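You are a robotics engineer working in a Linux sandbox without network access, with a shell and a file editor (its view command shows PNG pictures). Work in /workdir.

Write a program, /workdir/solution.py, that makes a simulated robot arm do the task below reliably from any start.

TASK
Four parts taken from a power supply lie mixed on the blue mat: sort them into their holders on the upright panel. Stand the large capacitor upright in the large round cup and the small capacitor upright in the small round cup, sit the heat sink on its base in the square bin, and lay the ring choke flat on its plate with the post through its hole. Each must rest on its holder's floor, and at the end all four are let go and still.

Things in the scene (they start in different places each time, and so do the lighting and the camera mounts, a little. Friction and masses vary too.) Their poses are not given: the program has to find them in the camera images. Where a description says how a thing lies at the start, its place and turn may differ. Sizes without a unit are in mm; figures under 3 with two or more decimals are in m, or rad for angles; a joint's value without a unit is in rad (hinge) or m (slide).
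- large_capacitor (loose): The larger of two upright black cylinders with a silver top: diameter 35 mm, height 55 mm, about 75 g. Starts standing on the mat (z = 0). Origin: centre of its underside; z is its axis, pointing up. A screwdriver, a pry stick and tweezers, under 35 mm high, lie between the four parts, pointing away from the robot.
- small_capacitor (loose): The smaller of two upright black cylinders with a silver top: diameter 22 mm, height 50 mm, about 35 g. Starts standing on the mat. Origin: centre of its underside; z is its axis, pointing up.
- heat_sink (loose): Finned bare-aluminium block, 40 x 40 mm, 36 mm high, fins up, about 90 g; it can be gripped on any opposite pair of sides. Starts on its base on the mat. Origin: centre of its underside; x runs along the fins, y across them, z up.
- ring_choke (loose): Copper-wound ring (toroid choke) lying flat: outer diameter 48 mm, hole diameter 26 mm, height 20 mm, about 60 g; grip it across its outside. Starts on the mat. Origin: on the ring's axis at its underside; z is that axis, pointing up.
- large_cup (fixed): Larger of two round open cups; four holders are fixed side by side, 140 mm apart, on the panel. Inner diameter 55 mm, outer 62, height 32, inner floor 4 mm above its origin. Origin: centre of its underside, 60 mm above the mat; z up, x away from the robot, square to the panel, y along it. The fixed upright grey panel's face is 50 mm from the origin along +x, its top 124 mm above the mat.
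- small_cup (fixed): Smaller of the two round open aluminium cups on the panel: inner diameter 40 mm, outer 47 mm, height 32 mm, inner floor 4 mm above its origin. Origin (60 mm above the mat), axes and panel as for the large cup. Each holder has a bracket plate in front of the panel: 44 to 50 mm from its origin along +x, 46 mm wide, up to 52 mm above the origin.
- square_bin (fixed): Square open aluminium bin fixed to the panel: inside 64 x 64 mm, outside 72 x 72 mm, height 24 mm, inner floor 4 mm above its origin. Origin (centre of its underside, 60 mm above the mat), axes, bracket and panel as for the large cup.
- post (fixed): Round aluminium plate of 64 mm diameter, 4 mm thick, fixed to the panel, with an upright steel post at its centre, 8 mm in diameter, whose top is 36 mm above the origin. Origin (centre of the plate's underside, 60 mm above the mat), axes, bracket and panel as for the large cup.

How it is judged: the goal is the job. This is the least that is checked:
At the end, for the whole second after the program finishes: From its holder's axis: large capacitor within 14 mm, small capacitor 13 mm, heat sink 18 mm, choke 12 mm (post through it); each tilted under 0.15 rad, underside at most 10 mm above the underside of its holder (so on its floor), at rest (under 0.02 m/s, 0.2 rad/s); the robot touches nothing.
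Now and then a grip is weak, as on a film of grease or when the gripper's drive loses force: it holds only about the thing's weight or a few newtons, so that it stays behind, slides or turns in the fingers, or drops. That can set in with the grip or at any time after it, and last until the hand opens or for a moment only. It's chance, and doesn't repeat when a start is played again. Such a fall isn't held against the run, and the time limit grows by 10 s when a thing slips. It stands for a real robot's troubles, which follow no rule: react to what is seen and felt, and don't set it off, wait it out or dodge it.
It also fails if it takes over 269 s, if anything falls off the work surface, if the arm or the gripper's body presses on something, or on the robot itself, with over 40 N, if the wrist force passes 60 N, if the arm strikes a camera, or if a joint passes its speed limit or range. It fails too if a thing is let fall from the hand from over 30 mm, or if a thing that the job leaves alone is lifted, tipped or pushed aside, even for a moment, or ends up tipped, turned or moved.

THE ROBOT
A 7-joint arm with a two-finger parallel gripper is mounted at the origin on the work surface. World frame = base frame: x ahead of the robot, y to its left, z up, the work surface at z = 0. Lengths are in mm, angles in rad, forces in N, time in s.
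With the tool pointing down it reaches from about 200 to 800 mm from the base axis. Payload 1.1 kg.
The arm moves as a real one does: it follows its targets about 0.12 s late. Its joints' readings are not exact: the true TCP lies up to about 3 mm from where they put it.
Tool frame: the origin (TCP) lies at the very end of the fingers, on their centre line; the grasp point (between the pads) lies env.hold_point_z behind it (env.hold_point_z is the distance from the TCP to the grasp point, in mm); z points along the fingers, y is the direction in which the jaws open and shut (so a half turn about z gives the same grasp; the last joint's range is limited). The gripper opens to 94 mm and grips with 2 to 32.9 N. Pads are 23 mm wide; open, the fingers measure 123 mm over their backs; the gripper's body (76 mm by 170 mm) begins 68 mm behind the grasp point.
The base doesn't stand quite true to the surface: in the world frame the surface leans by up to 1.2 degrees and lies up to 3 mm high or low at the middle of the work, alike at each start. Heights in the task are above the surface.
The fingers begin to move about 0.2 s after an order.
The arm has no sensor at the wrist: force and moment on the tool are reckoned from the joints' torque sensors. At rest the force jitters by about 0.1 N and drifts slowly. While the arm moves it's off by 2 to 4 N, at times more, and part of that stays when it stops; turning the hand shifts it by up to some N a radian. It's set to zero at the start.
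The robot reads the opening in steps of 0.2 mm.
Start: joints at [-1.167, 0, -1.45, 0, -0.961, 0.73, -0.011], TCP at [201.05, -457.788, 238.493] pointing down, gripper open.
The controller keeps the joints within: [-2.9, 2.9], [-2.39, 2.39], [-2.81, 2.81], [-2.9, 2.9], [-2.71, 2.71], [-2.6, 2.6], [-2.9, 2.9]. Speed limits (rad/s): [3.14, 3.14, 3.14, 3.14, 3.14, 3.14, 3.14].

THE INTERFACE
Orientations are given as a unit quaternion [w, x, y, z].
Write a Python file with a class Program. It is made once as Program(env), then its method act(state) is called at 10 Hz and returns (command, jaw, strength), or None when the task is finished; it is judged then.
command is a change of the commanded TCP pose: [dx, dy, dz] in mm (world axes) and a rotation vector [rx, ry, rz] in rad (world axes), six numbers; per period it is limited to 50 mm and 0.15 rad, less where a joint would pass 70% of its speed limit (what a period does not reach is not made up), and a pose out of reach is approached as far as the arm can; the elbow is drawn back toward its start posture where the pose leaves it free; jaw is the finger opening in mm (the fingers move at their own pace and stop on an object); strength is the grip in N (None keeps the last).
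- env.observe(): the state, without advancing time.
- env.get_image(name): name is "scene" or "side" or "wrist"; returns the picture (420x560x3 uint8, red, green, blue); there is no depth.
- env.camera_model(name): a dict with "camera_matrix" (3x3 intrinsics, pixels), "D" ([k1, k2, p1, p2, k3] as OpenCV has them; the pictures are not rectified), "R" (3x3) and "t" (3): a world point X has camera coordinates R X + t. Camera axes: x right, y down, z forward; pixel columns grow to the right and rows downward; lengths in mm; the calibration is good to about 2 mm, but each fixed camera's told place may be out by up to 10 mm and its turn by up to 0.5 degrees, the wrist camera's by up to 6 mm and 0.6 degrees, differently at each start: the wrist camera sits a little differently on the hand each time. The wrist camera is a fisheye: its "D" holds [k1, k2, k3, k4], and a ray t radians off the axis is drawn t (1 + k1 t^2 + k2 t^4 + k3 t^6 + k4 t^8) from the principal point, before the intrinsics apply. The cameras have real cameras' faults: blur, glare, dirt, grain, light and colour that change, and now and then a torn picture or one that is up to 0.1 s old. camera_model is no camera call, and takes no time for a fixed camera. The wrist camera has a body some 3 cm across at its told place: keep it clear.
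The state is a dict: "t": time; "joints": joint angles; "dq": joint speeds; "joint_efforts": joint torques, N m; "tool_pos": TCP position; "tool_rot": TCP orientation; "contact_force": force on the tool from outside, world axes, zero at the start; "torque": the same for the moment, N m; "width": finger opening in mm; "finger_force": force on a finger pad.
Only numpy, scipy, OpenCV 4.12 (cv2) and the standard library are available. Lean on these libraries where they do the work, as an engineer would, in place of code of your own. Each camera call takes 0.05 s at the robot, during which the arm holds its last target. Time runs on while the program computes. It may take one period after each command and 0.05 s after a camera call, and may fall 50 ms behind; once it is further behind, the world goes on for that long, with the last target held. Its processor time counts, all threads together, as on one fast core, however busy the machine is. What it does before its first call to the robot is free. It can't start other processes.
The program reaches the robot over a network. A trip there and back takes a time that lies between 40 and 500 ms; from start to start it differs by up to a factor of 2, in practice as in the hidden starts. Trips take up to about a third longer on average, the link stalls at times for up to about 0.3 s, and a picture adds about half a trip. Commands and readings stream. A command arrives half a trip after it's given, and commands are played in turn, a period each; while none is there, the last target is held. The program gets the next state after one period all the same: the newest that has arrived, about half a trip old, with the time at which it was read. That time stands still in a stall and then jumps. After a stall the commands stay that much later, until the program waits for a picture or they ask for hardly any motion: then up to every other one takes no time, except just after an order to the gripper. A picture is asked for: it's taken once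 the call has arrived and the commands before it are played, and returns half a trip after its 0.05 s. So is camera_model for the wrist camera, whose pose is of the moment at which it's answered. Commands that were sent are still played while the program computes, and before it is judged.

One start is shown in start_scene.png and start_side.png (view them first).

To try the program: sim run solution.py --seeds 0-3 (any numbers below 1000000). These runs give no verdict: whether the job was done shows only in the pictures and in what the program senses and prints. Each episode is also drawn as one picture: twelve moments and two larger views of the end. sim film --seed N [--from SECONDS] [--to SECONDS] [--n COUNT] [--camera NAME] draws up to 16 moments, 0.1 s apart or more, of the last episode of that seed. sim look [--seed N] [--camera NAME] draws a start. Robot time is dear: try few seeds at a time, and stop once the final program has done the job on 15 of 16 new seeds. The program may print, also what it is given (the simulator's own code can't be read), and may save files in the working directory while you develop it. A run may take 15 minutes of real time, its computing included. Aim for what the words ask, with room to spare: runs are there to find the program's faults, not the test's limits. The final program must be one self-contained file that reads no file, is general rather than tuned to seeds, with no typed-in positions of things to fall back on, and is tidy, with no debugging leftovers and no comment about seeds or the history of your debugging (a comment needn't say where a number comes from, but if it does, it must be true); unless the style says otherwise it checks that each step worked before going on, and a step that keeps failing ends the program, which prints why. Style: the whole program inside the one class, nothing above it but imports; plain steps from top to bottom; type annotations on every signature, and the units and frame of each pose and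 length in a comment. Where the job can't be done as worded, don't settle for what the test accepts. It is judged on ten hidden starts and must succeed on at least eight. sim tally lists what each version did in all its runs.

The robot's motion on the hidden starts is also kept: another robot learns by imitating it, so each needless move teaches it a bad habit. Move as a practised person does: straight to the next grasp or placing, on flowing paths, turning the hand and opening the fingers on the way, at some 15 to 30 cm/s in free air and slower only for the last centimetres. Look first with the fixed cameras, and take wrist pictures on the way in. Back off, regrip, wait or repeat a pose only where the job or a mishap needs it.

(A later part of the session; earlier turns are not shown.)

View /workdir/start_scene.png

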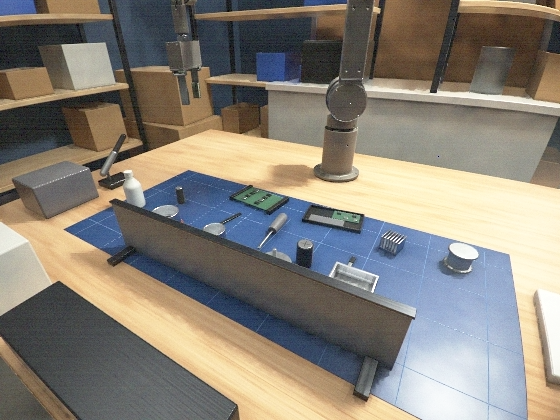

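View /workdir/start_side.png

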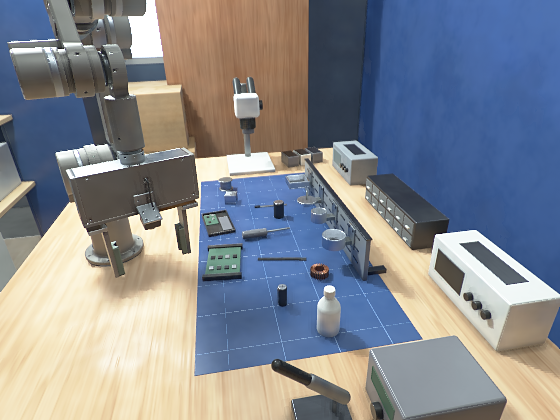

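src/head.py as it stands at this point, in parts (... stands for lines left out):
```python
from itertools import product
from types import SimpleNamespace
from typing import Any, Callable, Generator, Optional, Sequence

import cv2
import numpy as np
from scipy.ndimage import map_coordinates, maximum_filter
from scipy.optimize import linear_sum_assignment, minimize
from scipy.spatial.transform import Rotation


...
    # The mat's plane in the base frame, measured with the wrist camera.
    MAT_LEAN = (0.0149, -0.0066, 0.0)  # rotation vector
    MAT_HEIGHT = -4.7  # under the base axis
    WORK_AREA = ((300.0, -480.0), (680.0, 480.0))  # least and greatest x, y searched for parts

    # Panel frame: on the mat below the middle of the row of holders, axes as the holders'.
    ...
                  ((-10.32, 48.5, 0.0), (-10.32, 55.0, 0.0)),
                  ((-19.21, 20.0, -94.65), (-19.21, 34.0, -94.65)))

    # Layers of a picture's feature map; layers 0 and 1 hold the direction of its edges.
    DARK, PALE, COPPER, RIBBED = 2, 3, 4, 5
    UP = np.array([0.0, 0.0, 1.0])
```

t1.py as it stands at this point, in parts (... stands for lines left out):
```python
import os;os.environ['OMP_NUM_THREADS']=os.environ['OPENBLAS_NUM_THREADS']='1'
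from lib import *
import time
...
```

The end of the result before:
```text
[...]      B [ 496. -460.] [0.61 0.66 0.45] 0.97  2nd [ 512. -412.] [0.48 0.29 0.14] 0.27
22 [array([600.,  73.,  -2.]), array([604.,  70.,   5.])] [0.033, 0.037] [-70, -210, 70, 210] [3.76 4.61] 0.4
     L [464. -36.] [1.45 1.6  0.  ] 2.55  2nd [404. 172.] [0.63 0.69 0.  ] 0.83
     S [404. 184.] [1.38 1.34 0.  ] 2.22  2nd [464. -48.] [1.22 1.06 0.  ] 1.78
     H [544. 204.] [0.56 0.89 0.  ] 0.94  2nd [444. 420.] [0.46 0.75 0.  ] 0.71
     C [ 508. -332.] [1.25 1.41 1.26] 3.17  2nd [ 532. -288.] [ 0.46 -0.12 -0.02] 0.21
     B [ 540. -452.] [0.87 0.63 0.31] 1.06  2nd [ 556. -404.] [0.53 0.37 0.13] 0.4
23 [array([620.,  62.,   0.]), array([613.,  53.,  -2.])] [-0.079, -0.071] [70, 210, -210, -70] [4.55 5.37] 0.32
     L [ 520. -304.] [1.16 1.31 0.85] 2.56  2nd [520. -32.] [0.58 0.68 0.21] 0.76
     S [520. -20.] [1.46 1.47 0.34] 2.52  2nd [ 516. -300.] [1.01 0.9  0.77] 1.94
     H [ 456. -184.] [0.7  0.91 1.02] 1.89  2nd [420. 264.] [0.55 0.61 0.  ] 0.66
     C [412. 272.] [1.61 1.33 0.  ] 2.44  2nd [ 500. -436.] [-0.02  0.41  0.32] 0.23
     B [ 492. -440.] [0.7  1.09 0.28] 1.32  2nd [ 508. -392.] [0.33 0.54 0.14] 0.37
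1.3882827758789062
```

```bash
cd /workdir; cat > t4.py <<'E'
from t1 import *
o=[]
G={1:[(3,564,-156)],11:[(1,540,-100)],13:[(0,568,-76),(2,520,-208)],16:[(0,576,-16)],18:[(1,500,144),(2,492,-120)],19:[(3,540,-20)],2:[(0,528,8)],22:[(2,544,204)]}
for s in G:
    d=load(f'start_{s}')
    V=[P.make_view(d[n][0],P.lenses[n],inv(P.bench)@campose(d[n][1])) for n in('scene','side')]
    pose,sc=P.find_panel(V[0]);P.find_holders(V,pose)
    for k,x,y in G[s]:
        f,sc=P.locate(V[1],P.parts[k].shape,[P.pose((0,0,0),(0,0,a)) for a in (np.arange(8)*np.pi/8 if k==2 else [0])],np.array([x,y,0.]),30)
        print(s,P.parts[k].name,f[:2,3],round(sc,2),'panel frame',(inv(P.panel.pose)@f)[:2,3],[int(p.slot[1,3]) for p in P.parts])
    for v in V:
        c=P.project(v,np.array([*G[s][0][1:],30.]));o.append(cv2.resize(cv2.getRectSubPix(v.image,(100,80),tuple(c))[...,::-1],None,fx=4,fy=4,interpolation=2))
cv2.imwrite('v.png',np.vstack([np.hstack(o[i*4:i*4+4]) for i in range(4)]))
E
python3 t4.py
```

View /workdir/v.png

```text
1 C [ 564.05 -153.94] 1.52 panel frame [ -22.05 -254.  ] [-210, 70, -70, 210]
11 S [516.38 -96.95] 0.27 panel frame [-43.03 -87.25] [70, -210, -70, 210]
13 L [571.5  -66.05] 1.07 panel frame [-11.2   6.8] [-210, -70, 70, 210]
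13 H [ 541.63 -192.51] 0.84 panel frame [ -34.92 -120.96] [-210, -70, 70, 210]
16 L [576.34 -13.4 ] 1.22 panel frame [-33.31  82.63] [70, 210, -210, -70]
18 S [503.42 152.04] 1.16 panel frame [-59.97  74.7 ] [-210, 210, 70, -70]
18 H [ 494.05 -112.49] 0.79 panel frame [ -47.13 -189.68] [-210, 210, 70, -70]
19 C [555.86  -8.9 ] 0.57 panel frame [-10.44 -60.35] [-210, 70, 210, -70]
2 L [530.11  12.63] 1.02 panel frame [-49.28 129.14] [-70, 70, 210, -210]
22 H [546.28 205.45] 0.89 panel frame [-50.94 135.71] [-70, -210, 70, 210]
```

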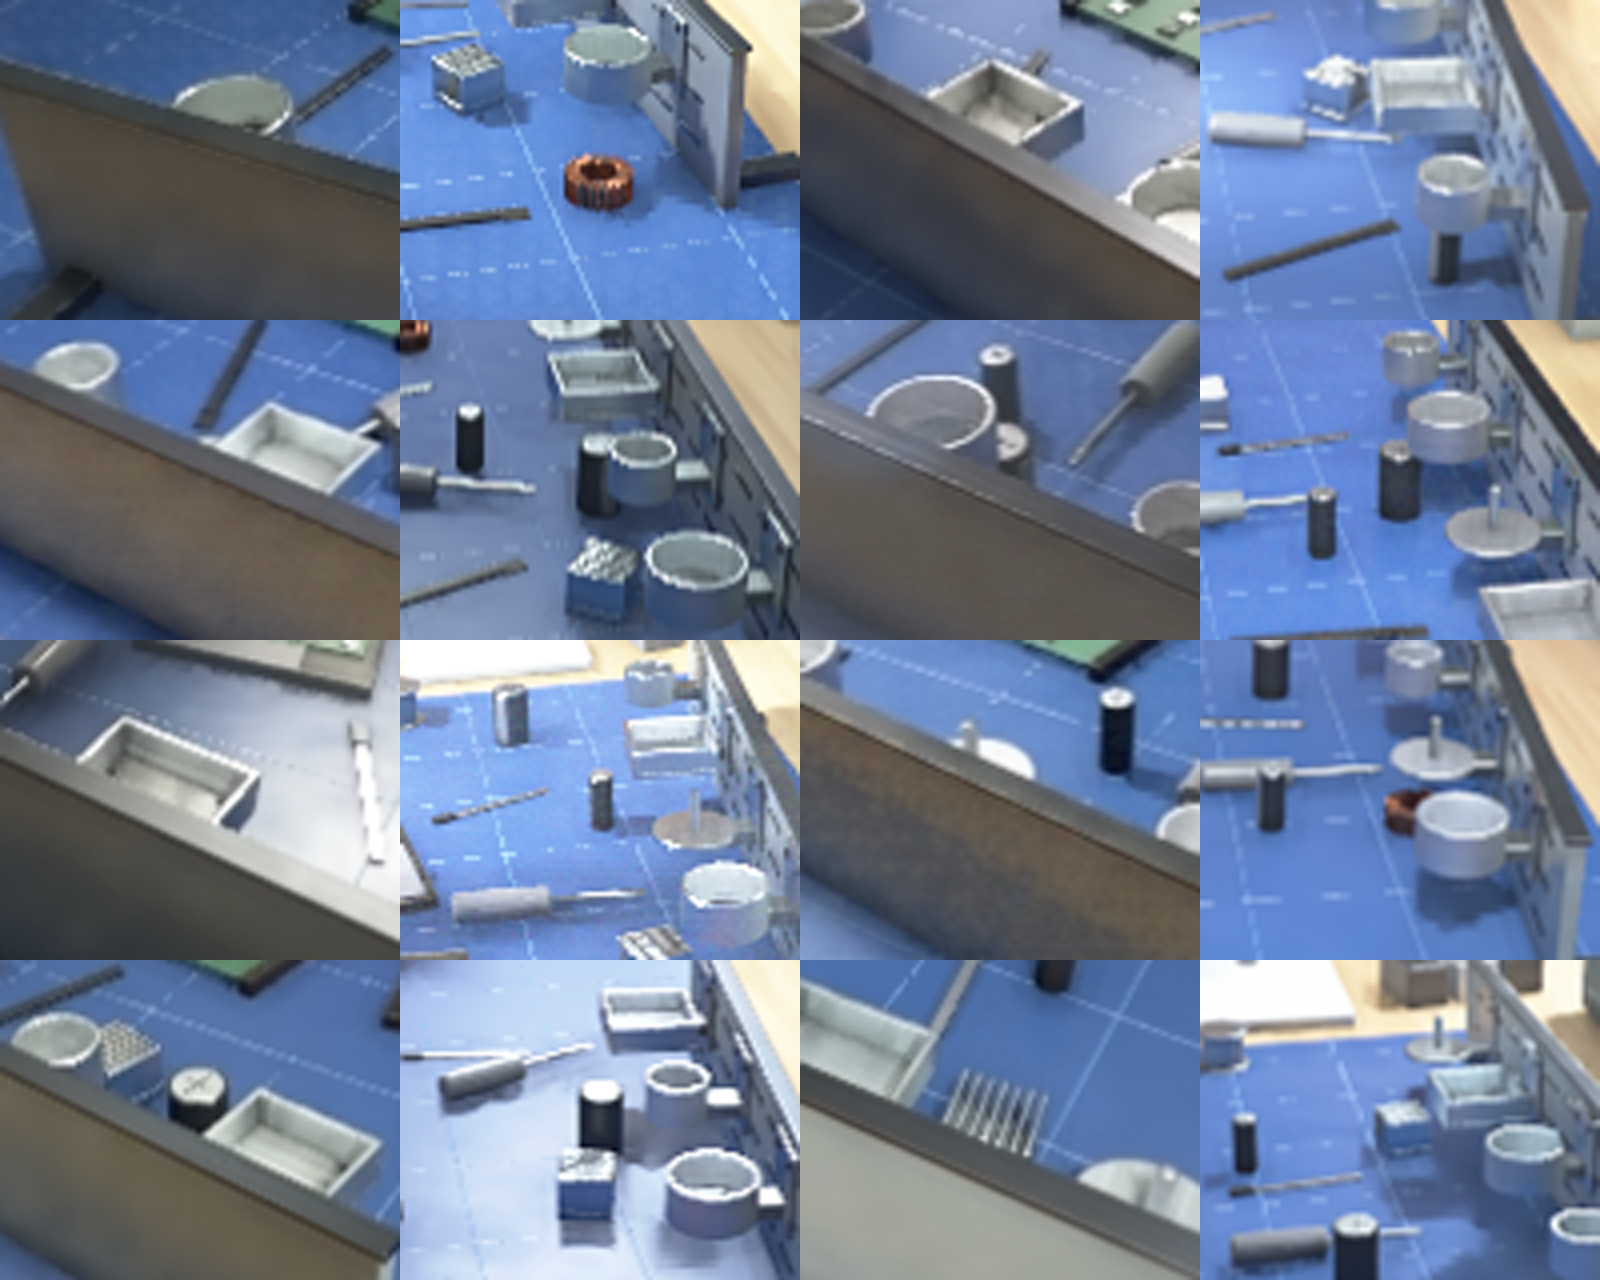

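```bash
cd /workdir; python3 - <<'E'
s=open('src/vision.py').read()
s=s[:s.index("        self.dbg = fits")]
# visibility-aware scores
s=s.replace('''        pixels, layers, weights = self.template(view, shape, pose)
        return float(map_coordinates(view.features, [layers, *pixels.T[::-1]], order=1) @ weights)
''','''        """How well a view shows a shape at a pose; what is hidden of it counts for nothing."""
        pixels, layers, weights = self.template(view, shape, pose)
        return float(map_coordinates(view.features, [layers, *pixels.T[::-1]], order=1) @ weights)

    def shown(self, view: SimpleNamespace, points: np.ndarray) -> np.ndarray:
        """1 for each point that is in a view and not hidden, else 0."""
        pixels = np.moveaxis(self.project(view, points), -1, 0)
        return map_coordinates(view.valid.view(np.uint8), pixels[::-1], order=0)
''')
s=s.replace('''        shown = shown[view.valid[pixels[shown, 1], pixels[shown, 0]]]
''','')
a=s.index("    def blank(");b=s.index("    # ---- Matching")
s=s[:a]+'''    def cover(self, view: SimpleNamespace, bodies: Sequence[np.ndarray], spread: int) -> np.ndarray:
        """The pixels within `spread` pixels of convex bodies, each given by its points."""
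        mask = np.zeros(view.valid.shape, np.uint8)
        for points in bodies:
            pixels = np.clip(np.rint(self.project(view, points)), -20000, 20000).astype(np.int32)
            cv2.fillConvexPoly(mask, cv2.convexHull(pixels), 1)
        return cv2.dilate(mask, np.ones((2 * spread + 1,) * 2)) > 0

    def blank(self, view: SimpleNamespace, bodies: Sequence[np.ndarray]) -> SimpleNamespace:
        """A copy of a view without what convex bodies hide."""
        valid = view.valid & ~self.cover(view, bodies, 1)
        return SimpleNamespace(**{**vars(view), "valid": valid, "features": view.features * valid})

'''+s[b:]
a=s.index("    def heat_sink_shape(");b=s.index("    def choke_shape")
s=s[:a]+'''    def heat_sink_shape(self) -> SimpleNamespace:
        fins = np.linspace(-18.75, 18.75, 6)
        edges = [self.box((-20, -20, 0), (20, 20, 36), (6, 6, 5))]
        for y in np.r_[fins[1:] - 1.25, fins[:-1] + 1.25]:
            edges.append(self.line((-20, y, 36), (20, y, 36), 4, self.UP, self.UP))
            edges += [self.line((x, y, 8), (x, y, 36), 2, (x, 0, 0), (x, 0, 0)) for x in (-20, 20)]
        tops = np.array(list(product(np.linspace(-18.5, 18.5, 6), fins, [36.0])))
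        up = np.tile(self.UP, (len(tops), 1))
        sides = self.sleeve(22, (8, 22))
        skin = [(self.PALE, 0.5, tops, up), (self.RIBBED, 0.7, tops, up),
                (self.DARK, -0.2, *sides), (self.COPPER, -0.4, *sides)]
        return SimpleNamespace(edges=np.vstack(edges), skin=skin)

'''+s[b:]
s=s.replace('''    def nudged(''','''    @staticmethod
    def corners(low: Sequence[float], high: Sequence[float]) -> np.ndarray:
        return np.array(list(product(*zip(low, high))), float)

    @staticmethod
    def azimuth(vector: np.ndarray, zero: float = 0.0) -> float:
        """The way a vector points about the vertical, counted from `zero`, within a half turn."""
        return float(np.angle(complex(*vector[:2]) * np.exp(-1j * zero)))

    def hand(self, place: Sequence[float], heading: float, tilt: float) -> np.ndarray:
        """A tool pose whose camera side faces `heading`, the fingers swung that way by `tilt`."""
        return self.pose(place, (0, 0, heading)) @ self.pose((0, 0, 0), (0, np.pi - tilt, 0))

    def nudged(''')
open('src/vision.py','w').write(s)
h=open('src/head.py').read()
h=h.replace("from itertools import product","from itertools import permutations, product")
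h=h.replace("maximum_filter\n","maximum_filter, uniform_filter1d\n").replace("from scipy.ndimage","from scipy.interpolate import interp1d\nfrom scipy.ndimage")
h=h.replace("((300.0, -480.0), (680.0, 480.0))","((260.0, -480.0), (700.0, 480.0))")
h=h.replace('''    # Layers of''','''    # Boxes round the hand (tool frame, two corners each): body, plate, camera, wrist.
    HAND_BOXES = (((-38, -85, -170), (38, 85, -79.5)), ((-60, -15, -115), (-38, 17, -85)),
                  ((-100, -5, -174), (-57, 38, -131)), ((-45, -45, -330), (45, 45, -170)))
    PAD = 11.5  # half a pad's width
    FINGER = 14.5  # a finger's thickness
    PLAY = 16.0  # how much wider than a part the fingers open
    GRIP = 18.0
    FAST, NEAR, SLOW = 270.0, 140.0, 45.0  # mm/s: in free air, near things, onto contact
    TURN_RATE = 1.1  # rad/s
    SEEN = 0.6  # least score of a part in a wrist picture
    TRIES = 7  # for each part

    # Layers of''')
open('src/head.py','w').write(h)
E
cat > src/main.py <<'E'
    class Failure(Exception):
        """The job cannot go on."""

    class Mishap(Exception):
        """A step went wrong; the part is to be looked for and taken again."""

    def __init__(self, env: Any) -> None:
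        self.env = env
        self.bench = self.pose((0, 0, self.MAT_HEIGHT), self.MAT_LEAN)  # base frame
        self.compass = self.spokes(20)[:, :2]
        self.area = self.grid(*self.WORK_AREA, 4.0)
        self.parts = [
            self.make_part("ring choke", self.choke_shape(), 48, 20, self.post_shape(), 0),
            self.make_part("large capacitor", self.capacitor_shape(17.5, 55), 35, 55,
                           self.cup_shape(27.5, 31), 28),
            self.make_part("small capacitor", self.capacitor_shape(11, 50), 22, 50,
                           self.cup_shape(20, 23.5), 28),
            self.make_part("heat sink", self.heat_sink_shape(), 40, 36, self.bin_shape(), 20,
                           is_round=False)]
        self.panel = SimpleNamespace(shape=self.panel_shape(), pose=np.eye(4))
        self.bottle = np.empty((0, 3))  # points of the bottle, the one tall thing on the mat
        self.lenses: dict[str, SimpleNamespace] = {}
        self.cameras: dict[str, np.ndarray] = {}  # poses; the wrist camera's in the tool frame
        self.state: dict = {}
        self.target = np.eye(4)  # the commanded tool pose
        self.jaw = 94.0  # the commanded opening
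        self.load: Optional[SimpleNamespace] = None  # the grasp in use while a part is held
        self.steps = self.run()

    def make_part(self, name: str, shape: SimpleNamespace, width: float, height: float,
                  holder: SimpleNamespace, depth: float, is_round: bool = True) -> SimpleNamespace:
        """A part's record; `depth` is how far its holder's wall rises above the floor."""
        def turned(stance: np.ndarray, count: int, span: float) -> list[np.ndarray]:
            return [self.pose((0, 0, 0), (0, 0, span * i / count)) @ stance for i in range(count)]

        count = 1 if is_round else 12
        fallen = []
        if height > width / 2:
            fallen += turned(self.pose((0, 0, height), (np.pi, 0, 0)), count, np.pi)
            lying = self.pose((-height / 2, 0, width / 2), (0, np.pi / 2, 0))
            for roll in (0,) if is_round else (0, np.pi / 2):
                fallen += turned(lying @ self.pose((0, 0, 0), (0, 0, roll)), 20, 2 * np.pi)
        floor = self.disc(np.array([0.3, 0.65]) * holder.edges[:, 0].max(), 0)[0]
        return SimpleNamespace(
            name=name, shape=shape, width=width, height=height, is_round=is_round, holder=holder,
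            depth=depth, points=self.thinned(shape.edges[:, :3]),
            holder_points=self.thinned(np.vstack([holder.edges[:, :3], floor])),
            upright=turned(np.eye(4), count, np.pi), fallen=fallen, has_fallen=False,
            belief=None, pose=np.eye(4), slot=np.eye(4), seat=None, is_placed=False)

    def act(self, state: dict) -> Optional[tuple]:
        self.state = state
        return next(self.steps, None)

    # ---- The job

    def run(self) -> Generator:
        try:
            self.survey()
            while not all(part.is_placed for part in self.parts):
                yield from self.sort(self.next_part())
        except self.Failure as failure:
            print(f"Stopped: {failure}.")
            return
        yield from self.follow(self.path([(self.pose(45 * self.UP) @ self.target, self.NEAR)]))
        print("All four parts are in their holders.")

    def survey(self) -> None:
        """From the start pose: calibrate the cameras, find the holders, the parts and the bottle."""
        for name in ("scene", "side", "wrist"):
            model = self.env.camera_model(name)
            self.lenses[name] = self.make_lens(model, name == "wrist")
            inward = self.pose(model["t"], Rotation.from_matrix(model["R"]).as_rotvec())
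            self.cameras[name] = np.linalg.inv(inward @ self.bench)
        self.state = self.env.observe()
        self.target = self.tool()
        told = np.linalg.inv(self.target) @ self.cameras["wrist"]
        for _ in range(3):
            image = self.env.get_image("wrist")
            self.cameras["wrist"], score = self.calibrate_wrist(image, told)
            if score > 0.85:
                break
        else:
            raise self.Failure("the wrist camera cannot make out the hand")
        for _ in range(3):
            views = {name: self.fixed_view(name) for name in ("scene", "side")}
            if any(self.find_holders(views, self.find_panel(view)) for view in views.values()):
                break
        else:
            raise self.Failure("the fixed cameras cannot make out the panel and its holders")

        views = [self.mat_view(view) for view in (*views.values(), self.wrist_view(image))]
        bottle = self.bottle_shape()
        belief = sum(self.evidence(view, bottle, [np.eye(4)]) for view in views)
        if belief.max() > 0.3:
            self.bottle = self.thinned(bottle.edges[:, :3]) + self.peak(belief)
        for part in self.parts:
            part.belief = sum(self.evidence(view, part.shape, part.upright) for view in views)
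        self.guess_places()

    def next_part(self) -> SimpleNamespace:
        """The first part of the shortest round. Parts near the holders come early, while there
        is most room; parts not yet clearly seen come late, as they may show on the way."""
        def length(order: tuple) -> float:
            total, place = 0.0, self.target[:3, 3]
            for rank, part in enumerate(order):
                total += np.linalg.norm((part.pose[:3, 3] - place)[:2])
                if part.belief.max() < 0.4:
                    total -= 500 * rank
                elif self.setback(part.pose[:3, 3]) < 70:
                    total += 300 * rank
                place = self.seat(part)[:3, 3]
            return total

        return min(permutations(p for p in self.parts if not p.is_placed), key=length)[0]

    def sort(self, part: SimpleNamespace) -> Generator:
        """Bring one part into its holder."""
        trouble = "no grip on it suits its holder"
        for _ in range(self.TRIES):
            try:
                grasp = yield from self.approach(part)
                if grasp is None:
                    trouble = "it was not found"
                    continue
                yield from self.pick(grasp)
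                if grasp.rest is not None:
                    yield from self.set_down(grasp)
                    continue
                yield from self.insert(grasp)
            except self.Mishap as mishap:
                trouble = str(mishap)
                print(f"The {part.name}: {trouble}; looking for it.")
                yield from self.recover(part)
            if part.is_placed:
                return
        raise self.Failure(f"gave up on the {part.name} after {self.TRIES} tries: {trouble}")

    def approach(self, part: SimpleNamespace) -> Generator:
        """Move in on a part and measure it with the wrist camera. Returns a grasp if it is there."""
        grasp = self.plan_grasp(part, [])
        centre = self.centre(part)
        hover = self.hand(centre, grasp.heading, max(grasp.tilt, 0))
        hover[:3, 3] -= 28 * np.array([np.cos(grasp.heading), np.sin(grasp.heading), 0])
        hover[:3, 3] -= np.clip(90 - self.setback(centre), 0, 90) * self.panel.pose[:3, 0]
        hover[2, 3] = centre[2] + 85 - 45 * max(grasp.tilt, 0)
        yield from self.travel(self.way_up(), [(hover, self.FAST)], grasp.width + self.PLAY)

        whole = yield from self.look()
        view = whole if centre[2] > self.HOLDER_Z else self.mat_view(whole)
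        pose, score = self.measure(view, part)
        for other in self.parts:
            doubted = score < self.SEEN if other is part else other.belief.max() < 0.4
            if doubted and not other.is_placed:
                self.reconsider(view, other)
        if score < self.SEEN:
            part.belief[np.linalg.norm((self.area - centre)[..., :2], axis=2) < 25] -= 1
            self.guess_places()
            return None
        self.guess_places()
        part.pose = pose
        grasp = self.plan_grasp(part, self.find_clutter(self.mat_view(whole), part))
        if grasp.room < 1:
            raise self.Failure(f"the hand cannot reach the {part.name} without a collision")
        return grasp

    def pick(self, grasp: SimpleNamespace) -> Generator:
        """Bring the fingers round the part, close them, and check that they hold it."""
        way_in = [(pose, self.NEAR) for pose in grasp.way_out[::-1]] + [(grasp.pose, self.SLOW)]
        yield from self.travel([], way_in, grasp.width + self.PLAY)
        self.jaw = 0.0
        yield from self.wait(lambda: self.state["finger_force"] > self.GRIP / 2
                             or self.state["width"] < grasp.width + 1)
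        if abs(self.state["width"] - grasp.width) > 5:
            raise self.Mishap("the fingers did not close on its sides")
        self.load = grasp

    def set_down(self, grasp: SimpleNamespace) -> Generator:
        """Put the part back on the mat, where and how it can be gripped for its holder."""
        release = grasp.rest @ np.linalg.inv(grasp.held)
        if np.allclose(release[:3, :3], grasp.pose[:3, :3], atol=0.05):
            way = [grasp.way_out[0], self.pose(2.5 * self.UP) @ release]
        else:
            way = grasp.way_out + [self.pose(rise * self.UP) @ release for rise in (45, 8)]
        legs = [(pose, self.NEAR) for pose in way] + [(release, self.SLOW)]
        yield from self.follow(self.path(legs))
        grasp.part.pose = grasp.rest
        yield from self.let_go()

    def insert(self, grasp: SimpleNamespace) -> Generator:
        """Carry the part to its holder, lower it until the floor is felt, and let go."""
        part = grasp.part

        def over_seat(back: float, rise: float) -> np.ndarray:
            return self.seat(part) @ self.pose((-back, 0, rise)) @ grasp.standing

        way_out = [(pose, self.NEAR) for pose in grasp.way_out]
        if part.seat is None:
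            yield from self.travel(way_out, [(over_seat(25, 62), self.FAST)])
            way_out = []
            for _ in range(3):
                yield from self.look()
                if part.seat is not None:
                    break
            else:
                raise self.Failure(f"the wrist camera cannot make out the {part.name}'s holder")
        yield from self.travel(way_out, [(over_seat(0, 60), self.FAST), (over_seat(0, 10), self.NEAR),
                                         (over_seat(0, -0.5), self.SLOW)])
        yield from self.follow([self.target] * 8)
        yield from self.let_go()
        part.pose, part.is_placed = self.seat(part), True

    def recover(self, part: SimpleNamespace) -> Generator:
        """After a mishap, find out where the part is: in a holder, or anywhere on the mat."""
        yield from self.let_go()
        raise self.Failure("todo")

    # ---- Moving

    def tool(self) -> np.ndarray:
        """The tool pose as last read."""
        turn = Rotation.from_quat(self.state["tool_rot"], scalar_first=True).as_rotvec()
        return np.linalg.inv(self.bench) @ self.pose(self.state["tool_pos"], turn)

    def order(self, pose: np.ndarray) -> tuple:
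        """The period's command that takes the tool to a pose."""
        old, new = self.bench @ self.target, self.bench @ pose
        self.target = pose
        turn = Rotation.from_matrix(new[:3, :3] @ old[:3, :3].T).as_rotvec()
        return np.r_[new[:3, 3] - old[:3, 3], turn], self.jaw, self.GRIP

    def path(self, legs: list[tuple[np.ndarray, float]]) -> np.ndarray:
        """Tool poses, a period apart, along legs (end pose, speed) with the corners rounded."""
        poses = np.array([self.target] + [pose for pose, _ in legs])
        turns = Rotation.from_matrix(poses[:, :3, :3])
        quats = turns.as_quat()
        quats[1:] *= np.cumprod(np.copysign(1, (quats[1:] * quats[:-1]).sum(1)))[:, None]
        lengths = np.linalg.norm(np.diff(poses[:, :3, 3], axis=0), axis=1)
        spans = np.maximum(lengths / [speed for _, speed in legs],
                           (turns[1:] * turns[:-1].inv()).magnitude() / self.TURN_RATE)
        times = np.r_[0, np.cumsum(spans + 1e-6)]
        clock = np.clip(np.arange(-0.2, times[-1] + 0.3, 0.01), 0, times[-1])
        fine = interp1d(times, np.c_[poses[:, :3, 3], quats], axis=0)(clock)
        for window in (29, 13):
            fine = uniform_filter1d(fine, window, axis=0, mode="nearest")
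        return np.array([self.pose(row[:3], Rotation.from_quat(row[3:]).as_rotvec())
                         for row in fine[10::10]])

    def way_up(self) -> list[tuple[np.ndarray, float]]:
        """The leg, if one is needed, that lifts the open fingers clear of a part between them."""
        for part in self.parts:
            rise = self.apply(part.pose, part.points)[:, 2].max() + 25 - self.target[2, 3]
            if rise > 0 and np.linalg.norm((self.centre(part) - self.target[:3, 3])[:2]) < 40:
                return [(self.pose(rise * self.UP) @ self.target, self.NEAR)]
        return []

    def travel(self, way_out: list, way_in: list, opening: Optional[float] = None) -> Generator:
        """Follow the legs out and the legs in, crossing between them as low as is clear."""
        start, end = way_out[-1][0] if way_out else self.target, way_in[0][0]
        ends = np.array([self.target] + [pose for pose, _ in way_out + way_in])[:, :2, 3]
        things = self.obstacles(self.load.part if self.load else None)
        solids = self.hand_solids(max(self.state["width"], opening or 0), self.load)
        options = []
        for level in min(start[2, 3], end[2, 3]) + np.arange(0, 141, 20):
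            over = [(self.pose(max(level - pose[2, 3], 0) * self.UP) @ pose, self.FAST)
                    for pose in (start, end)]
            poses = self.path(way_out + over + way_in)
            away = np.linalg.norm(poses[:, None, :2, 3] - ends, axis=2).min(1)
            lack = np.minimum(0.3 * away, 18) - self.clearance(poses, solids, things)
            options.append((round(lack[away > 2].max(initial=0)), level, poses))
            if options[-1][0] <= 0:
                break
        if opening is not None:
            self.jaw = max(self.jaw, opening)
        poses = min(options, key=lambda option: option[:2])[2]
        yield from self.follow(poses[:6 * len(way_out)])
        if opening is not None:
            self.jaw = opening
        yield from self.follow(poses[6 * len(way_out):])

    def follow(self, poses: Sequence[np.ndarray]) -> Generator:
        """Send poses, watching that a held part stays in the hand."""
        for pose in poses:
            yield self.order(pose)
            if self.load and self.state["width"] < self.load.width - 6:
                raise self.Mishap("it slipped out of the fingers")

    def wait(self, done: Callable[[], bool]) -> Generator:
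        """Hold still until a condition is met, for 2.5 s at the most."""
        for _ in range(25):
            yield self.order(self.target)
            if done():
                return

    def let_go(self) -> Generator:
        width = self.state["width"]
        self.jaw, self.load = min(width + self.PLAY, 94.0), None
        yield from self.wait(lambda: self.state["width"] > width + 2)

    # ---- Planning

    def centre(self, part: SimpleNamespace) -> np.ndarray:
        return self.apply(part.pose, self.UP * part.height / 2)

    def seat(self, part: SimpleNamespace) -> np.ndarray:
        """The part's pose in its holder: as the wrist camera saw the holder, else by the panel."""
        pose = self.panel.pose @ part.slot
        pose[2, 3] = self.FLOOR_Z
        if part.seat is not None:
            pose[:2, 3] = part.seat
        return pose

    def setback(self, points: np.ndarray) -> Any:
        """How far points lie before the row of holders, toward the robot."""
        return (self.panel.pose[:3, 3] - points) @ self.panel.pose[:3, 0]

    @staticmethod
    def thinned(points: np.ndarray) -> np.ndarray:
        """One point for each 6 mm cube."""
        return points[np.unique(np.rint(points / 6) @ (1, 1e3, 1e6), return_index=True)[1]]

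    def obstacles(self, spared: Optional[SimpleNamespace]) -> np.ndarray:
        """Points on the panel, the holders, the bottle and all parts but one."""
        face = np.mgrid[44:45, -300:301:12, 4:125:24].reshape(3, -1).T
        back = np.mgrid[63:64, -300:301:12, 124:125].reshape(3, -1).T
        points = [self.apply(self.panel.pose, np.vstack([face, back])), self.bottle]
        for part in self.parts:
            points.append(self.apply(self.panel.pose @ part.slot, part.holder_points))
            if part is not spared:
                points.append(self.apply(part.pose, part.points))
        return np.vstack(points)

    def finger_boxes(self, opening: float) -> list[tuple]:
        return [((-self.PAD, y, -80), (self.PAD, y + self.FINGER, 0))
                for y in (opening / 2, -opening / 2 - self.FINGER)]

    def hand_solids(self, opening: float, load: Optional[SimpleNamespace]) -> list[tuple]:
        """The hand and its load as boxes (pose in the tool frame, half sizes, corner radius)."""
        solids = [(self.pose(np.add(low, high) / 2), np.subtract(high, low) / 2, 0)
                  for low, high in [*self.finger_boxes(opening), *self.HAND_BOXES]]
        if load:
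            half = np.array([load.part.width, load.part.width, load.part.height]) / 2
            solids.append((load.held @ self.pose(half * self.UP), half, half[0] * load.part.is_round))
        return solids

    @staticmethod
    def clearance(poses: np.ndarray, solids: list[tuple], points: np.ndarray) -> np.ndarray:
        """For each tool pose, the gap between the solids and the points, up to 20 mm."""
        gaps = np.full(len(poses), 20.0)
        for offset, half, radius in solids:
            frames = poses @ offset
            which, near = np.nonzero(cdist(frames[:, :3, 3], points) < np.linalg.norm(half) + 20)
            own = np.einsum("ni,nij->nj", points[near] - frames[which, :3, 3], frames[which, :3, :3])
            x, y, z = (abs(own) - half + (radius, radius, 0)).T
            level = np.where((x > 0) & (y > 0), np.hypot(x, y), np.maximum(x, y)) - radius
            np.minimum.at(gaps, which,
                          np.where((level > 0) & (z > 0), np.hypot(level, z), np.maximum(level, z)))
        return gaps

    def plan_grasp(self, part: SimpleNamespace, clutter: list[tuple]) -> SimpleNamespace:
        """The simplest grasp that leaves room round the hand, on its way in and out as well."""
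        things, best = self.obstacles(part), None
        for effort, *choice in sorted(self.grasp_choices(part)):
            if best and effort >= best.cost:
                break
            grasp = self.make_grasp(part, *choice)
            stops = [grasp.pose, *grasp.way_out, self.pose(55 * self.UP) @ grasp.way_out[-1]]
            poses = np.vstack([[grasp.pose]] + [np.linspace(a, b, 4)[1:]
                                                for a, b in zip(stops[1:], stops[2:])])
            if grasp.rest is not None:
                poses = np.vstack([poses, [grasp.rest @ np.linalg.inv(grasp.held)]])
            *hand, load = self.hand_solids(grasp.width + self.PLAY, grasp)
            passing = self.clearance(poses, [load], things)
            grasp.room = min(self.clearance(poses, hand, things).min(),
                             passing.min() + max(10 - passing[0], 1))
            grasp.cost = effort + 0.15 * max(9 - grasp.room, 0) ** 2 + 50 * (grasp.room < 1)
            for weight, points in clutter:
                if best is None or grasp.cost < best.cost:
                    passing = self.clearance(poses, [load], points)
                    gap = min(self.clearance(poses, hand, points).min(),
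                              passing.min() + max(7 - passing[0], 0))
                    grasp.cost += weight * np.clip(1 - gap / 7, 0, 1.5) ** 2
            if best is None or grasp.cost < best.cost:
                best = grasp
        return best

    def grasp_choices(self, part: SimpleNamespace) -> Generator:
        """Ways to take a part: (effort, heading, tilt, how far to draw it back, what for)."""
        centre, axis = self.centre(part), part.pose[:3, 2]
        ahead = self.azimuth(self.panel.pose[:3, 0])
        on_end = abs(axis[2]) > 0.98
        if on_end and part.is_round:
            headings = ahead + np.arange(-7, 8) * np.pi / 12
        else:
            headings = self.azimuth(part.pose[:3, 0] if on_end else axis) + np.arange(4) * np.pi / 2
        tilts = np.radians([0, 20, 35, 45, 55] + ([] if axis[2] > 0.98 else [-20, -35, -45]))
        for heading, tilt, draw in product(headings, tilts, (0, 25, 50, 80, 110, 150)):
            forward = np.array([np.cos(heading), np.sin(heading), 0])
            twist = abs(self.azimuth(forward, self.azimuth(centre)))
            if twist > 2.6:
                continue
            effort = (0.4 * abs(self.azimuth(forward, ahead)) + 2 * abs(tilt) * (1 + twist / 2)
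                      + 0.2 * abs(self.azimuth(-self.target[:3, 0], heading)) + draw / 80)
            lean = tilt + np.arctan2(axis @ forward, axis[2])  # the tilt once the part is upright
            by_sides = abs(np.cross(forward, axis)[2]) < 0.2
            setback = self.setback(centre - draw * forward)
            if by_sides and -0.2 < lean < 1:
                yield effort, heading, tilt, draw, "insert"
            if centre[2] > self.HOLDER_Z or setback < 75:
                continue
            if by_sides and -0.8 < lean < 1:
                yield effort + 4, heading, tilt, draw, "stand"
            elif axis[2] < -0.98 and np.isclose(abs(tilt), np.pi / 4):
                yield effort + 4, heading, tilt, draw, "tip"
            elif setback > 140:
                yield effort + 8, heading, tilt, draw, "shift"

    def make_grasp(self, part: SimpleNamespace, heading: float, tilt: float, draw: float,
                   purpose: str) -> SimpleNamespace:
        """A grasp: the tool's `pose` and `way_out`, the part's pose as `held` (tool frame), the
        tool's pose on the `standing` part (seat's frame), and where the part is to `rest` on the
        mat if it cannot go straight into its holder."""
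        centre, axis = self.centre(part), part.pose[:3, 2]
        forward = np.array([np.cos(heading), np.sin(heading), 0])
        across = np.cross(self.UP, forward)
        topple = np.arctan2(axis @ forward, axis[2])
        points = self.apply(part.pose, part.points)

        def pad_reach(angle: float) -> float:
            """How far the fingertips reach below the grasp point, with 3 mm to spare."""
            return self.env.hold_point_z * np.cos(angle) + self.PAD * abs(np.sin(angle)) + 3

        if purpose == "insert":
            point = self.apply(part.pose, self.UP * (part.depth + pad_reach(tilt + topple)))
        else:
            point = centre * (1, 1, draw == 0)
        point[2] = max(point[2], pad_reach(tilt))
        pose = self.hand(point, heading, tilt) @ self.pose(self.env.hold_point_z * self.UP)

        lifts = [8 * self.UP, 50 * self.UP]
        if draw:
            headroom = np.clip(self.HOLDER_Z - 12 - max(points[:, 2].max(), point[2] + 16), 2.5, 25)
            lifts = [2.5 * self.UP] + [rise * self.UP - draw * forward for rise in (headroom, 50)]

        righted = self.nudged(part.pose, np.r_[0, 0, 0, -topple * across])
        held = np.linalg.inv(pose) @ part.pose
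        standing = np.linalg.inv(self.pose(righted[:3, 3], heading * self.UP)) @ righted
        rest = None
        if purpose != "insert":
            aside = self.azimuth(self.panel.pose[:3, 0], self.azimuth(axis)) % np.pi - np.pi / 2
            turn = {"stand": -topple * across, "tip": 2 * tilt * across,
                    "shift": aside * (abs(axis[2]) < 0.5) * self.UP}[purpose]
            rest = self.pose(centre - draw * forward, turn) @ self.pose(-centre) @ part.pose
            rest[2, 3] -= self.apply(rest, part.shape.edges[:, :3])[:, 2].min()
        return SimpleNamespace(
            part=part, heading=heading, tilt=tilt, pose=pose, held=held, rest=rest,
            standing=standing @ np.linalg.inv(held),
            way_out=[self.pose(lift) @ pose for lift in lifts],
            width=part.height if abs(axis @ across) > 0.7 else part.width)

    # ---- Looking

    def fixed_view(self, name: str) -> SimpleNamespace:
        return self.make_view(self.env.get_image(name), self.lenses[name], self.cameras[name])

    def wrist_view(self, image: np.ndarray) -> SimpleNamespace:
        """The view in a wrist picture just taken, without the hand and what it holds."""
        self.state = self.env.observe()
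        tool = self.tool()
        plate = np.reshape(self.HAND_LINES[:3], (-1, 3)) * (1.005, 1.03, 1)
        bodies = [self.corners(*box) for box in self.finger_boxes(self.state["width"])]
        bodies += [np.vstack([plate, plate + (25, 0, -11)]),
                   self.corners((-20, -90, -96), (38, 90, -80))]
        if self.load:
            bodies.append(self.apply(self.load.held, self.load.part.points))
        view = self.make_view(image, self.lenses["wrist"], tool @ self.cameras["wrist"])
        return self.blank(view, [self.apply(tool, body) for body in bodies])

    def mat_view(self, view: SimpleNamespace) -> SimpleNamespace:
        """A view without the panel and the holders, which hide the mat."""
        bodies = [self.apply(self.panel.pose, self.corners((47, -300, 0), (63, 300, 124)))]
        bodies += [self.apply(self.panel.pose @ p.slot, p.holder.edges[:, :3]) for p in self.parts]
        bodies += [self.apply(p.pose, p.points) for p in self.parts if p.is_placed]
        return self.blank(view, bodies)

    def look(self) -> Generator:
        """Take a wrist picture and measure the holders that it shows. Returns the view."""
        yield from self.follow([self.target] * 2)
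        view = self.wrist_view(self.env.get_image("wrist"))
        if np.linalg.norm(self.tool()[:3, 3] - self.target[:3, 3]) > 3:
            self.target = self.tool()
        found = []
        for part in self.parts:
            pose = self.panel.pose @ part.slot
            share = self.shown(view, self.apply(pose, part.holder_points)).mean()
            if share > 0.55 and not part.is_placed:
                stance = self.pose(-pose[:3, 3] * (1, 1, 0)) @ pose
                fit, score = self.locate(view, part.holder, [stance], pose[:3, 3], 20)
                if score > 0.45 * share:
                    found.append((pose[:3, 3], fit[:3, 3]))
                    if share > 0.7:
                        part.seat = fit[:2, 3]
        if found:
            old, new = np.array(found).transpose(1, 0, 2)
            turn = self.azimuth(new[-1] - new[0], self.azimuth(old[-1] - old[0]))
            self.panel.pose = (self.pose(new.mean(0), turn * self.UP) @ self.pose(-old.mean(0))
                               @ self.panel.pose)
        return view

    def stances(self, part: SimpleNamespace) -> list[np.ndarray]:
        return part.upright + part.fallen * part.has_fallen

    def measure(self, view: SimpleNamespace, part: SimpleNamespace) -> tuple[np.ndarray, float]:
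        """A part's pose near where it is thought to be, and the score of what shows of it."""
        pose, score = self.locate(view, part.shape, self.stances(part), self.centre(part), 32)
        return pose, score / max(self.shown(view, self.apply(pose, part.points)).mean(), 0.5)

    def evidence(self, view: SimpleNamespace, shape: SimpleNamespace,
                 stances: Sequence[np.ndarray]) -> np.ndarray:
        """What a view says for or against a shape at each place of the work area."""
        scores = self.scan(view, shape, stances, self.area.reshape(-1, 3)).max(0)
        points = self.apply(stances[0], shape.edges[:, :3])
        probes = 0.6 * self.corners(points.min(0), points.max(0)) + 0.4 * points.mean(0)
        share = self.shown(view, self.area[:, :, None] + probes[[0, 3, 5, 6]]).mean(2)
        scores = scores.reshape(share.shape) * (share > 0) / np.maximum(share, 0.6)
        return maximum_filter(np.maximum(scores - 0.45 * share, -0.2), (3, 5))

    def reconsider(self, view: SimpleNamespace, part: SimpleNamespace) -> None:
        """Let a close wrist view overrule what was believed of the places that it shows."""
        evidence = self.evidence(view, part.shape, self.stances(part))
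        shown = self.shown(view, self.area + self.UP * part.height / 2)
        part.belief = np.where(shown, np.minimum(part.belief, 0.2), part.belief) + evidence

    def peak(self, belief: np.ndarray) -> np.ndarray:
        return self.area.reshape(-1, 3)[cv2.blur(belief, (5, 3)).argmax()]

    def guess_places(self) -> None:
        """Put each loose part at its likeliest place; the more distinct parts choose first."""
        taken = self.setback(self.area) < -40
        for part in self.parts:
            if not part.is_placed:
                place = self.peak(np.where(taken, -9.0, part.belief))
                part.pose = self.pose((place - self.centre(part)) * (1, 1, 0)) @ part.pose
                part.belief[taken] = np.minimum(part.belief[taken], 0)
                if part.belief.max() > 0.4:
                    taken |= np.linalg.norm(self.area - place, axis=2) < 36

E
python3 - <<'E'
s=open('/workdir/src/vision.py').read()
s=s.replace('''-> tuple[np.ndarray, float]:
        """The panel's pose as a fixed camera sees it, and its score."""''','''-> np.ndarray:
        """The panel's pose as a fixed camera sees it."""''')
s=s.replace('''(2, 2, 2, 0, 0, 0.006)))
        return max(fits, key=lambda fit: fit[1])''','''(2, 2, 2, 0, 0, 0.006)))
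        return max(fits, key=lambda fit: fit[1])[0]''')
s=s[:s.index("    def find_holders(")]+'''    def find_holders(self, views: dict[str, SimpleNamespace], panel: np.ndarray) -> bool:
        """Tell which holder is where on a panel, and bring the fixed cameras to agree on its pose.

        Returns whether the holders are there.
        """
        shifts, fits, table = self.grid((-30, -54), (31, 55), 2.5), {}, np.zeros((4, 4))
        places = shifts.reshape(-1, 3)
        slots = [self.pose((0, y, self.HOLDER_Z)) for y in self.SLOTS]  # panel frame
        for name, view in views.items():
            each = np.array([self.scan(view, part.holder, [panel @ slot], places)
                             for part, slot in product(self.parts, slots)])
            each = maximum_filter(each.reshape(16, *shifts.shape[:2]), (1, 5, 7)).reshape(4, 4, -1)
            total = self.scan(view, self.panel.shape, [panel], places)[0] + 2 * each.max(0).mean(0)
            fits[name] = self.pose(places[total.argmax()]) @ panel
            table += each[..., total.argmax()]
        pairs = linear_sum_assignment(table, maximize=True)
        if table[pairs].mean() < 0.6:
            return False
        for part, index in zip(self.parts, pairs[1]):
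            part.slot = slots[index]

        for name, view in views.items():
            def merit(pose: np.ndarray) -> float:
                return (sum(self.score(view, part.holder, pose @ part.slot) for part in self.parts)
                        + 3 * self.score(view, self.panel.shape, pose) - (pose[2, 3] / 40) ** 2)

            fits[name] = self.polish(merit, fits[name], (2, 4, 2, 0, 0, 0.006))[0]
        mean = np.mean(list(fits.values()), axis=0)
        self.panel.pose = self.pose((*mean[:2, 3], 0), self.azimuth(mean[:3, 0]) * self.UP)
        for name, view in views.items():
            error = fits[name] @ np.linalg.inv(self.panel.pose)
            self.cameras[name] = np.linalg.inv(error) @ self.cameras[name]
            view.matrix, view.eye = view.matrix @ error, self.cameras[name][:3, 3]
        return True
'''
open('/workdir/src/vision.py','w').write(s)
E
sed -i 's/^from scipy.spatial.transform/from scipy.spatial.distance import cdist\nfrom scipy.spatial.transform/' src/head.py
cat > build.sh <<'E'
cd /workdir; cat src/head.py src/main.py src/vision.py > solution.py; [ -f src/dev.py ] && cat solution.py src/dev.py > dev.py; true
E
sh build.sh
cat > off.py <<'E'
import os;os.environ['OMP_NUM_THREADS']=os.environ['OPENBLAS_NUM_THREADS']='1'
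from lib import *
import time
from solution import Program
cv2.setNumThreads(1);inv=np.linalg.inv
class Env:
    hold_point_z=11.5
    def __init__(s,d):s.d=d;s.st=d['st']
    def observe(s):return s.st
    def get_image(s,n):return s.d[n][0]
    def camera_model(s,n):return s.d[n][1]
def start(s):
    P=Program(Env(load(f'start_{s}') if isinstance(s,int) else s));P.survey();return P
def draw(P,im,view,shape,pose,col,z=1,off=(0,0)):
    px,l,w=P.template(view,shape,pose)
    for u in px[l==0]: cv2.circle(im,tuple(((u+.5-off)*z).astype(int).tolist()),int(z>1),col,-1)
def sheet(o,n,f='v.png'):
    o=o+[o[0]*0]*(-len(o)%n);cv2.imwrite(f,np.vstack([np.hstack(o[i:i+n]) for i in range(0,len(o),n)]))
E
cat > t5.py <<'E'
from off import *
for s in range(24):
    t=time.time();P=start(s);print(s,round(time.time()-t,1),end=' ')
    for p in P.parts:
        far=np.linalg.norm(P.area-p.pose[:3,3],axis=2)>45
        print(p.name[0],p.pose[:2,3].astype(int),'%.2f/%.2f'%(p.belief.max(),p.belief[far].max()),end=' | ')
    print(P.bottle.mean(0).round() if len(P.bottle) else None)
E
python3 t5.py
cat > t6.py <<'E'
from off import *
o=[]
for s in (4,5,6,7,14,15):
    P=start(s);b=P.bottle_shape();w=P.wrist_view(P.env.get_image('wrist'));v=P.fixed_view('side')
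    for vv,z,n in((w,1.5,200),(v,4,75)):
        f,sc=P.locate(vv,b,[np.eye(4)],P.bottle.mean(0),25);print(s,f[:2,3],sc);c=P.project(vv,f[:3,3]+[0,0,60]).round()
        im=cv2.resize(cv2.getRectSubPix(vv.image,(n,n),tuple(c))[...,::-1],None,fx=z,fy=z,interpolation=2);draw(P,im,vv,b,f,(0,0,255),z,c-(n-1)/2);o.append(im)
sheet(o,4)
E
python3 t6.py
```

View /workdir/v.png

```text
0 3.4 r [440  24] 2.21/0.17 | l [404 216] 1.95/0.66 | s [ 540 -288] 1.57/0.38 | h [652 396] 1.00/0.69 | [ 488. -400.   45.]
1 3.2 r [ 564 -156] 0.99/0.24 | l [384 280] 2.02/0.49 | s [ 316 -340] 2.40/0.26 | h [516 436] 0.91/0.54 | [ 512. -452.   45.]
2 3.6 r [ 440 -252] 2.64/0.22 | l [528   8] 1.88/0.36 | s [364 340] 1.36/0.26 | h [500 -76] 1.12/0.51 | [ 468. -412.   45.]
3 2.8 r [520 172] 1.86/0.19 | l [ 548 -356] 1.93/0.61 | s [552 -48] 2.06/0.27 | h [648 448] 1.01/0.90 | [ 484. -416.   45.]
4 3.3 r [ 428 -368] 2.37/0.18 | l [ 556 -172] 2.45/0.44 | s [480 244] 1.55/0.30 | h [ 612 -424] 0.68/0.60 | [ 512. -420.   45.]
5 3.5 r [ 428 -136] 2.85/0.09 | l [480 140] 1.93/0.51 | s [444 276] 1.58/0.43 | h [ 564 -328] 1.92/0.75 | [ 456. -392.   45.]
6 3.6 r [ 452 -264] 2.53/0.01 | l [ 456 -156] 2.94/0.38 | s [536 380] 1.10/0.20 | h [448  68] 0.93/0.89 | [ 432. -420.   45.]
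7 2.8 r [356 344] 1.51/0.21 | l [ 564 -176] 2.47/0.40 | s [436 128] 1.75/0.29 | h [ 408 -152] 1.36/1.24 | [ 448. -460.   45.]
8 3.0 r [404 240] 1.08/0.11 | l [480 -96] 2.23/0.50 | s [ 376 -340] 2.59/0.34 | h [432 112] 1.59/0.69 | [ 520. -452.   45.]
9 3.3 r [ 500 -164] 2.60/0.20 | l [392 328] 1.79/0.69 | s [532 -20] 2.43/0.19 | h [ 592 -424] 0.95/0.91 | [ 436. -428.   45.]
10 3.4 r [448  28] 1.58/0.07 | l [ 508 -288] 1.96/0.62 | s [428 220] 1.79/0.28 | h [632 408] 1.04/1.00 | [ 536. -444.   45.]
11 5.0 r [384 368] 1.80/0.14 | l [ 396 -376] 2.79/0.58 | s [ 548 -208] 1.16/0.53 | h [508  24] 1.29/1.07 | [ 500. -436.   45.]
12 4.8 r [ 500 -260] 2.58/0.20 | l [412 380] 1.44/0.62 | s [548 160] 1.89/0.31 | h [564  48] 1.51/1.13 | [ 512. -396.   45.]
13 4.0 r [468 256] 1.71/0.17 | l [572 -68] 1.24/1.04 | s [488  16] 1.78/0.38 | h [580 -24] 0.69/0.57 | [ 508. -460.   45.]
14 4.1 r [496  76] 1.82/0.04 | l [512 204] 1.58/0.55 | s [ 468 -260] 1.90/0.48 | h [ 556 -212] 1.24/0.53 | [ 436. -392.   45.]
15 4.8 r [552 360] 0.95/0.31 | l [ 416 -168] 2.58/0.31 | s [ 344 -256] 2.02/0.26 | h [472 180] 1.06/0.86 | [ 472. -388.   45.]
16 4.6 r [ 380 -384] 2.62/0.11 | l [576 -12] 1.46/1.21 | s [508 -68] 3.10/0.43 | h [444 180] 1.03/0.93 | [ 484. -416.   45.]
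17 3.7 r [ 356 -360] 2.69/0.07 | l [420 328] 1.88/0.50 | s [516 100] 2.09/0.26 | h [660 404] 1.13/0.88 | [ 484. -448.   45.]
18 3.9 r [ 480 -224] 1.61/0.07 | l [448 356] 1.19/0.23 | s [504 160] 0.73/0.18 | h [ 492 -120] 1.49/0.60 | [ 496. -404.   45.]
19 3.6 r [556  -4] 0.82/0.21 | l [472 252] 2.48/0.70 | s [444   0] 1.91/0.39 | h [ 544 -316] 1.07/0.89 | [ 460. -436.   45.]
20 3.4 r [ 448 -320] 2.84/0.01 | l [348 248] 1.71/0.31 | s [448 -24] 1.60/0.20 | h [576 388] 1.04/0.83 | [ 516. -464.   45.]
21 3.4 r [408 312] 1.71/0.16 | l [492 152] 1.94/0.61 | s [ 392 -196] 2.48/0.34 | h [ 548 -368] 0.75/0.67 | None
22 3.2 r [ 508 -332] 2.56/0.16 | l [464 -36] 2.15/0.40 | s [404 184] 1.81/0.69 | h [548 196] 1.53/1.39 | [ 544. -452.   45.]
23 3.3 r [412 272] 2.03/0.11 | l [ 520 -304] 2.82/0.80 | s [520 -20] 2.65/0.31 | h [ 456 -188] 1.73/0.89 | [ 496. -428.   45.]
4 [ 511.92 -422.27] 1.1436234475743403
4 [ 510.27 -419.68] 0.9695094394302354
5 [ 457.4 -391.4] 1.1317571593912286
5 [ 453.66 -400.34] 0.7472477067886345
6 [ 432.58 -423.49] 1.1840879249283758
6 [ 434.8  -414.29] 1.1887198742824479
7 [ 455.97 -458.85] 0.5346837890660421
7 [ 451.9 -447.5] 1.0583519084094328
14 [ 441.4  -392.61] 0.7158052804871315
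14 [ 436.52 -388.4 ] 1.139014697387485
15 [ 475.85 -386.64] 0.8661602484127657
15 [ 470.43 -387.63] 1.277653542526372
```

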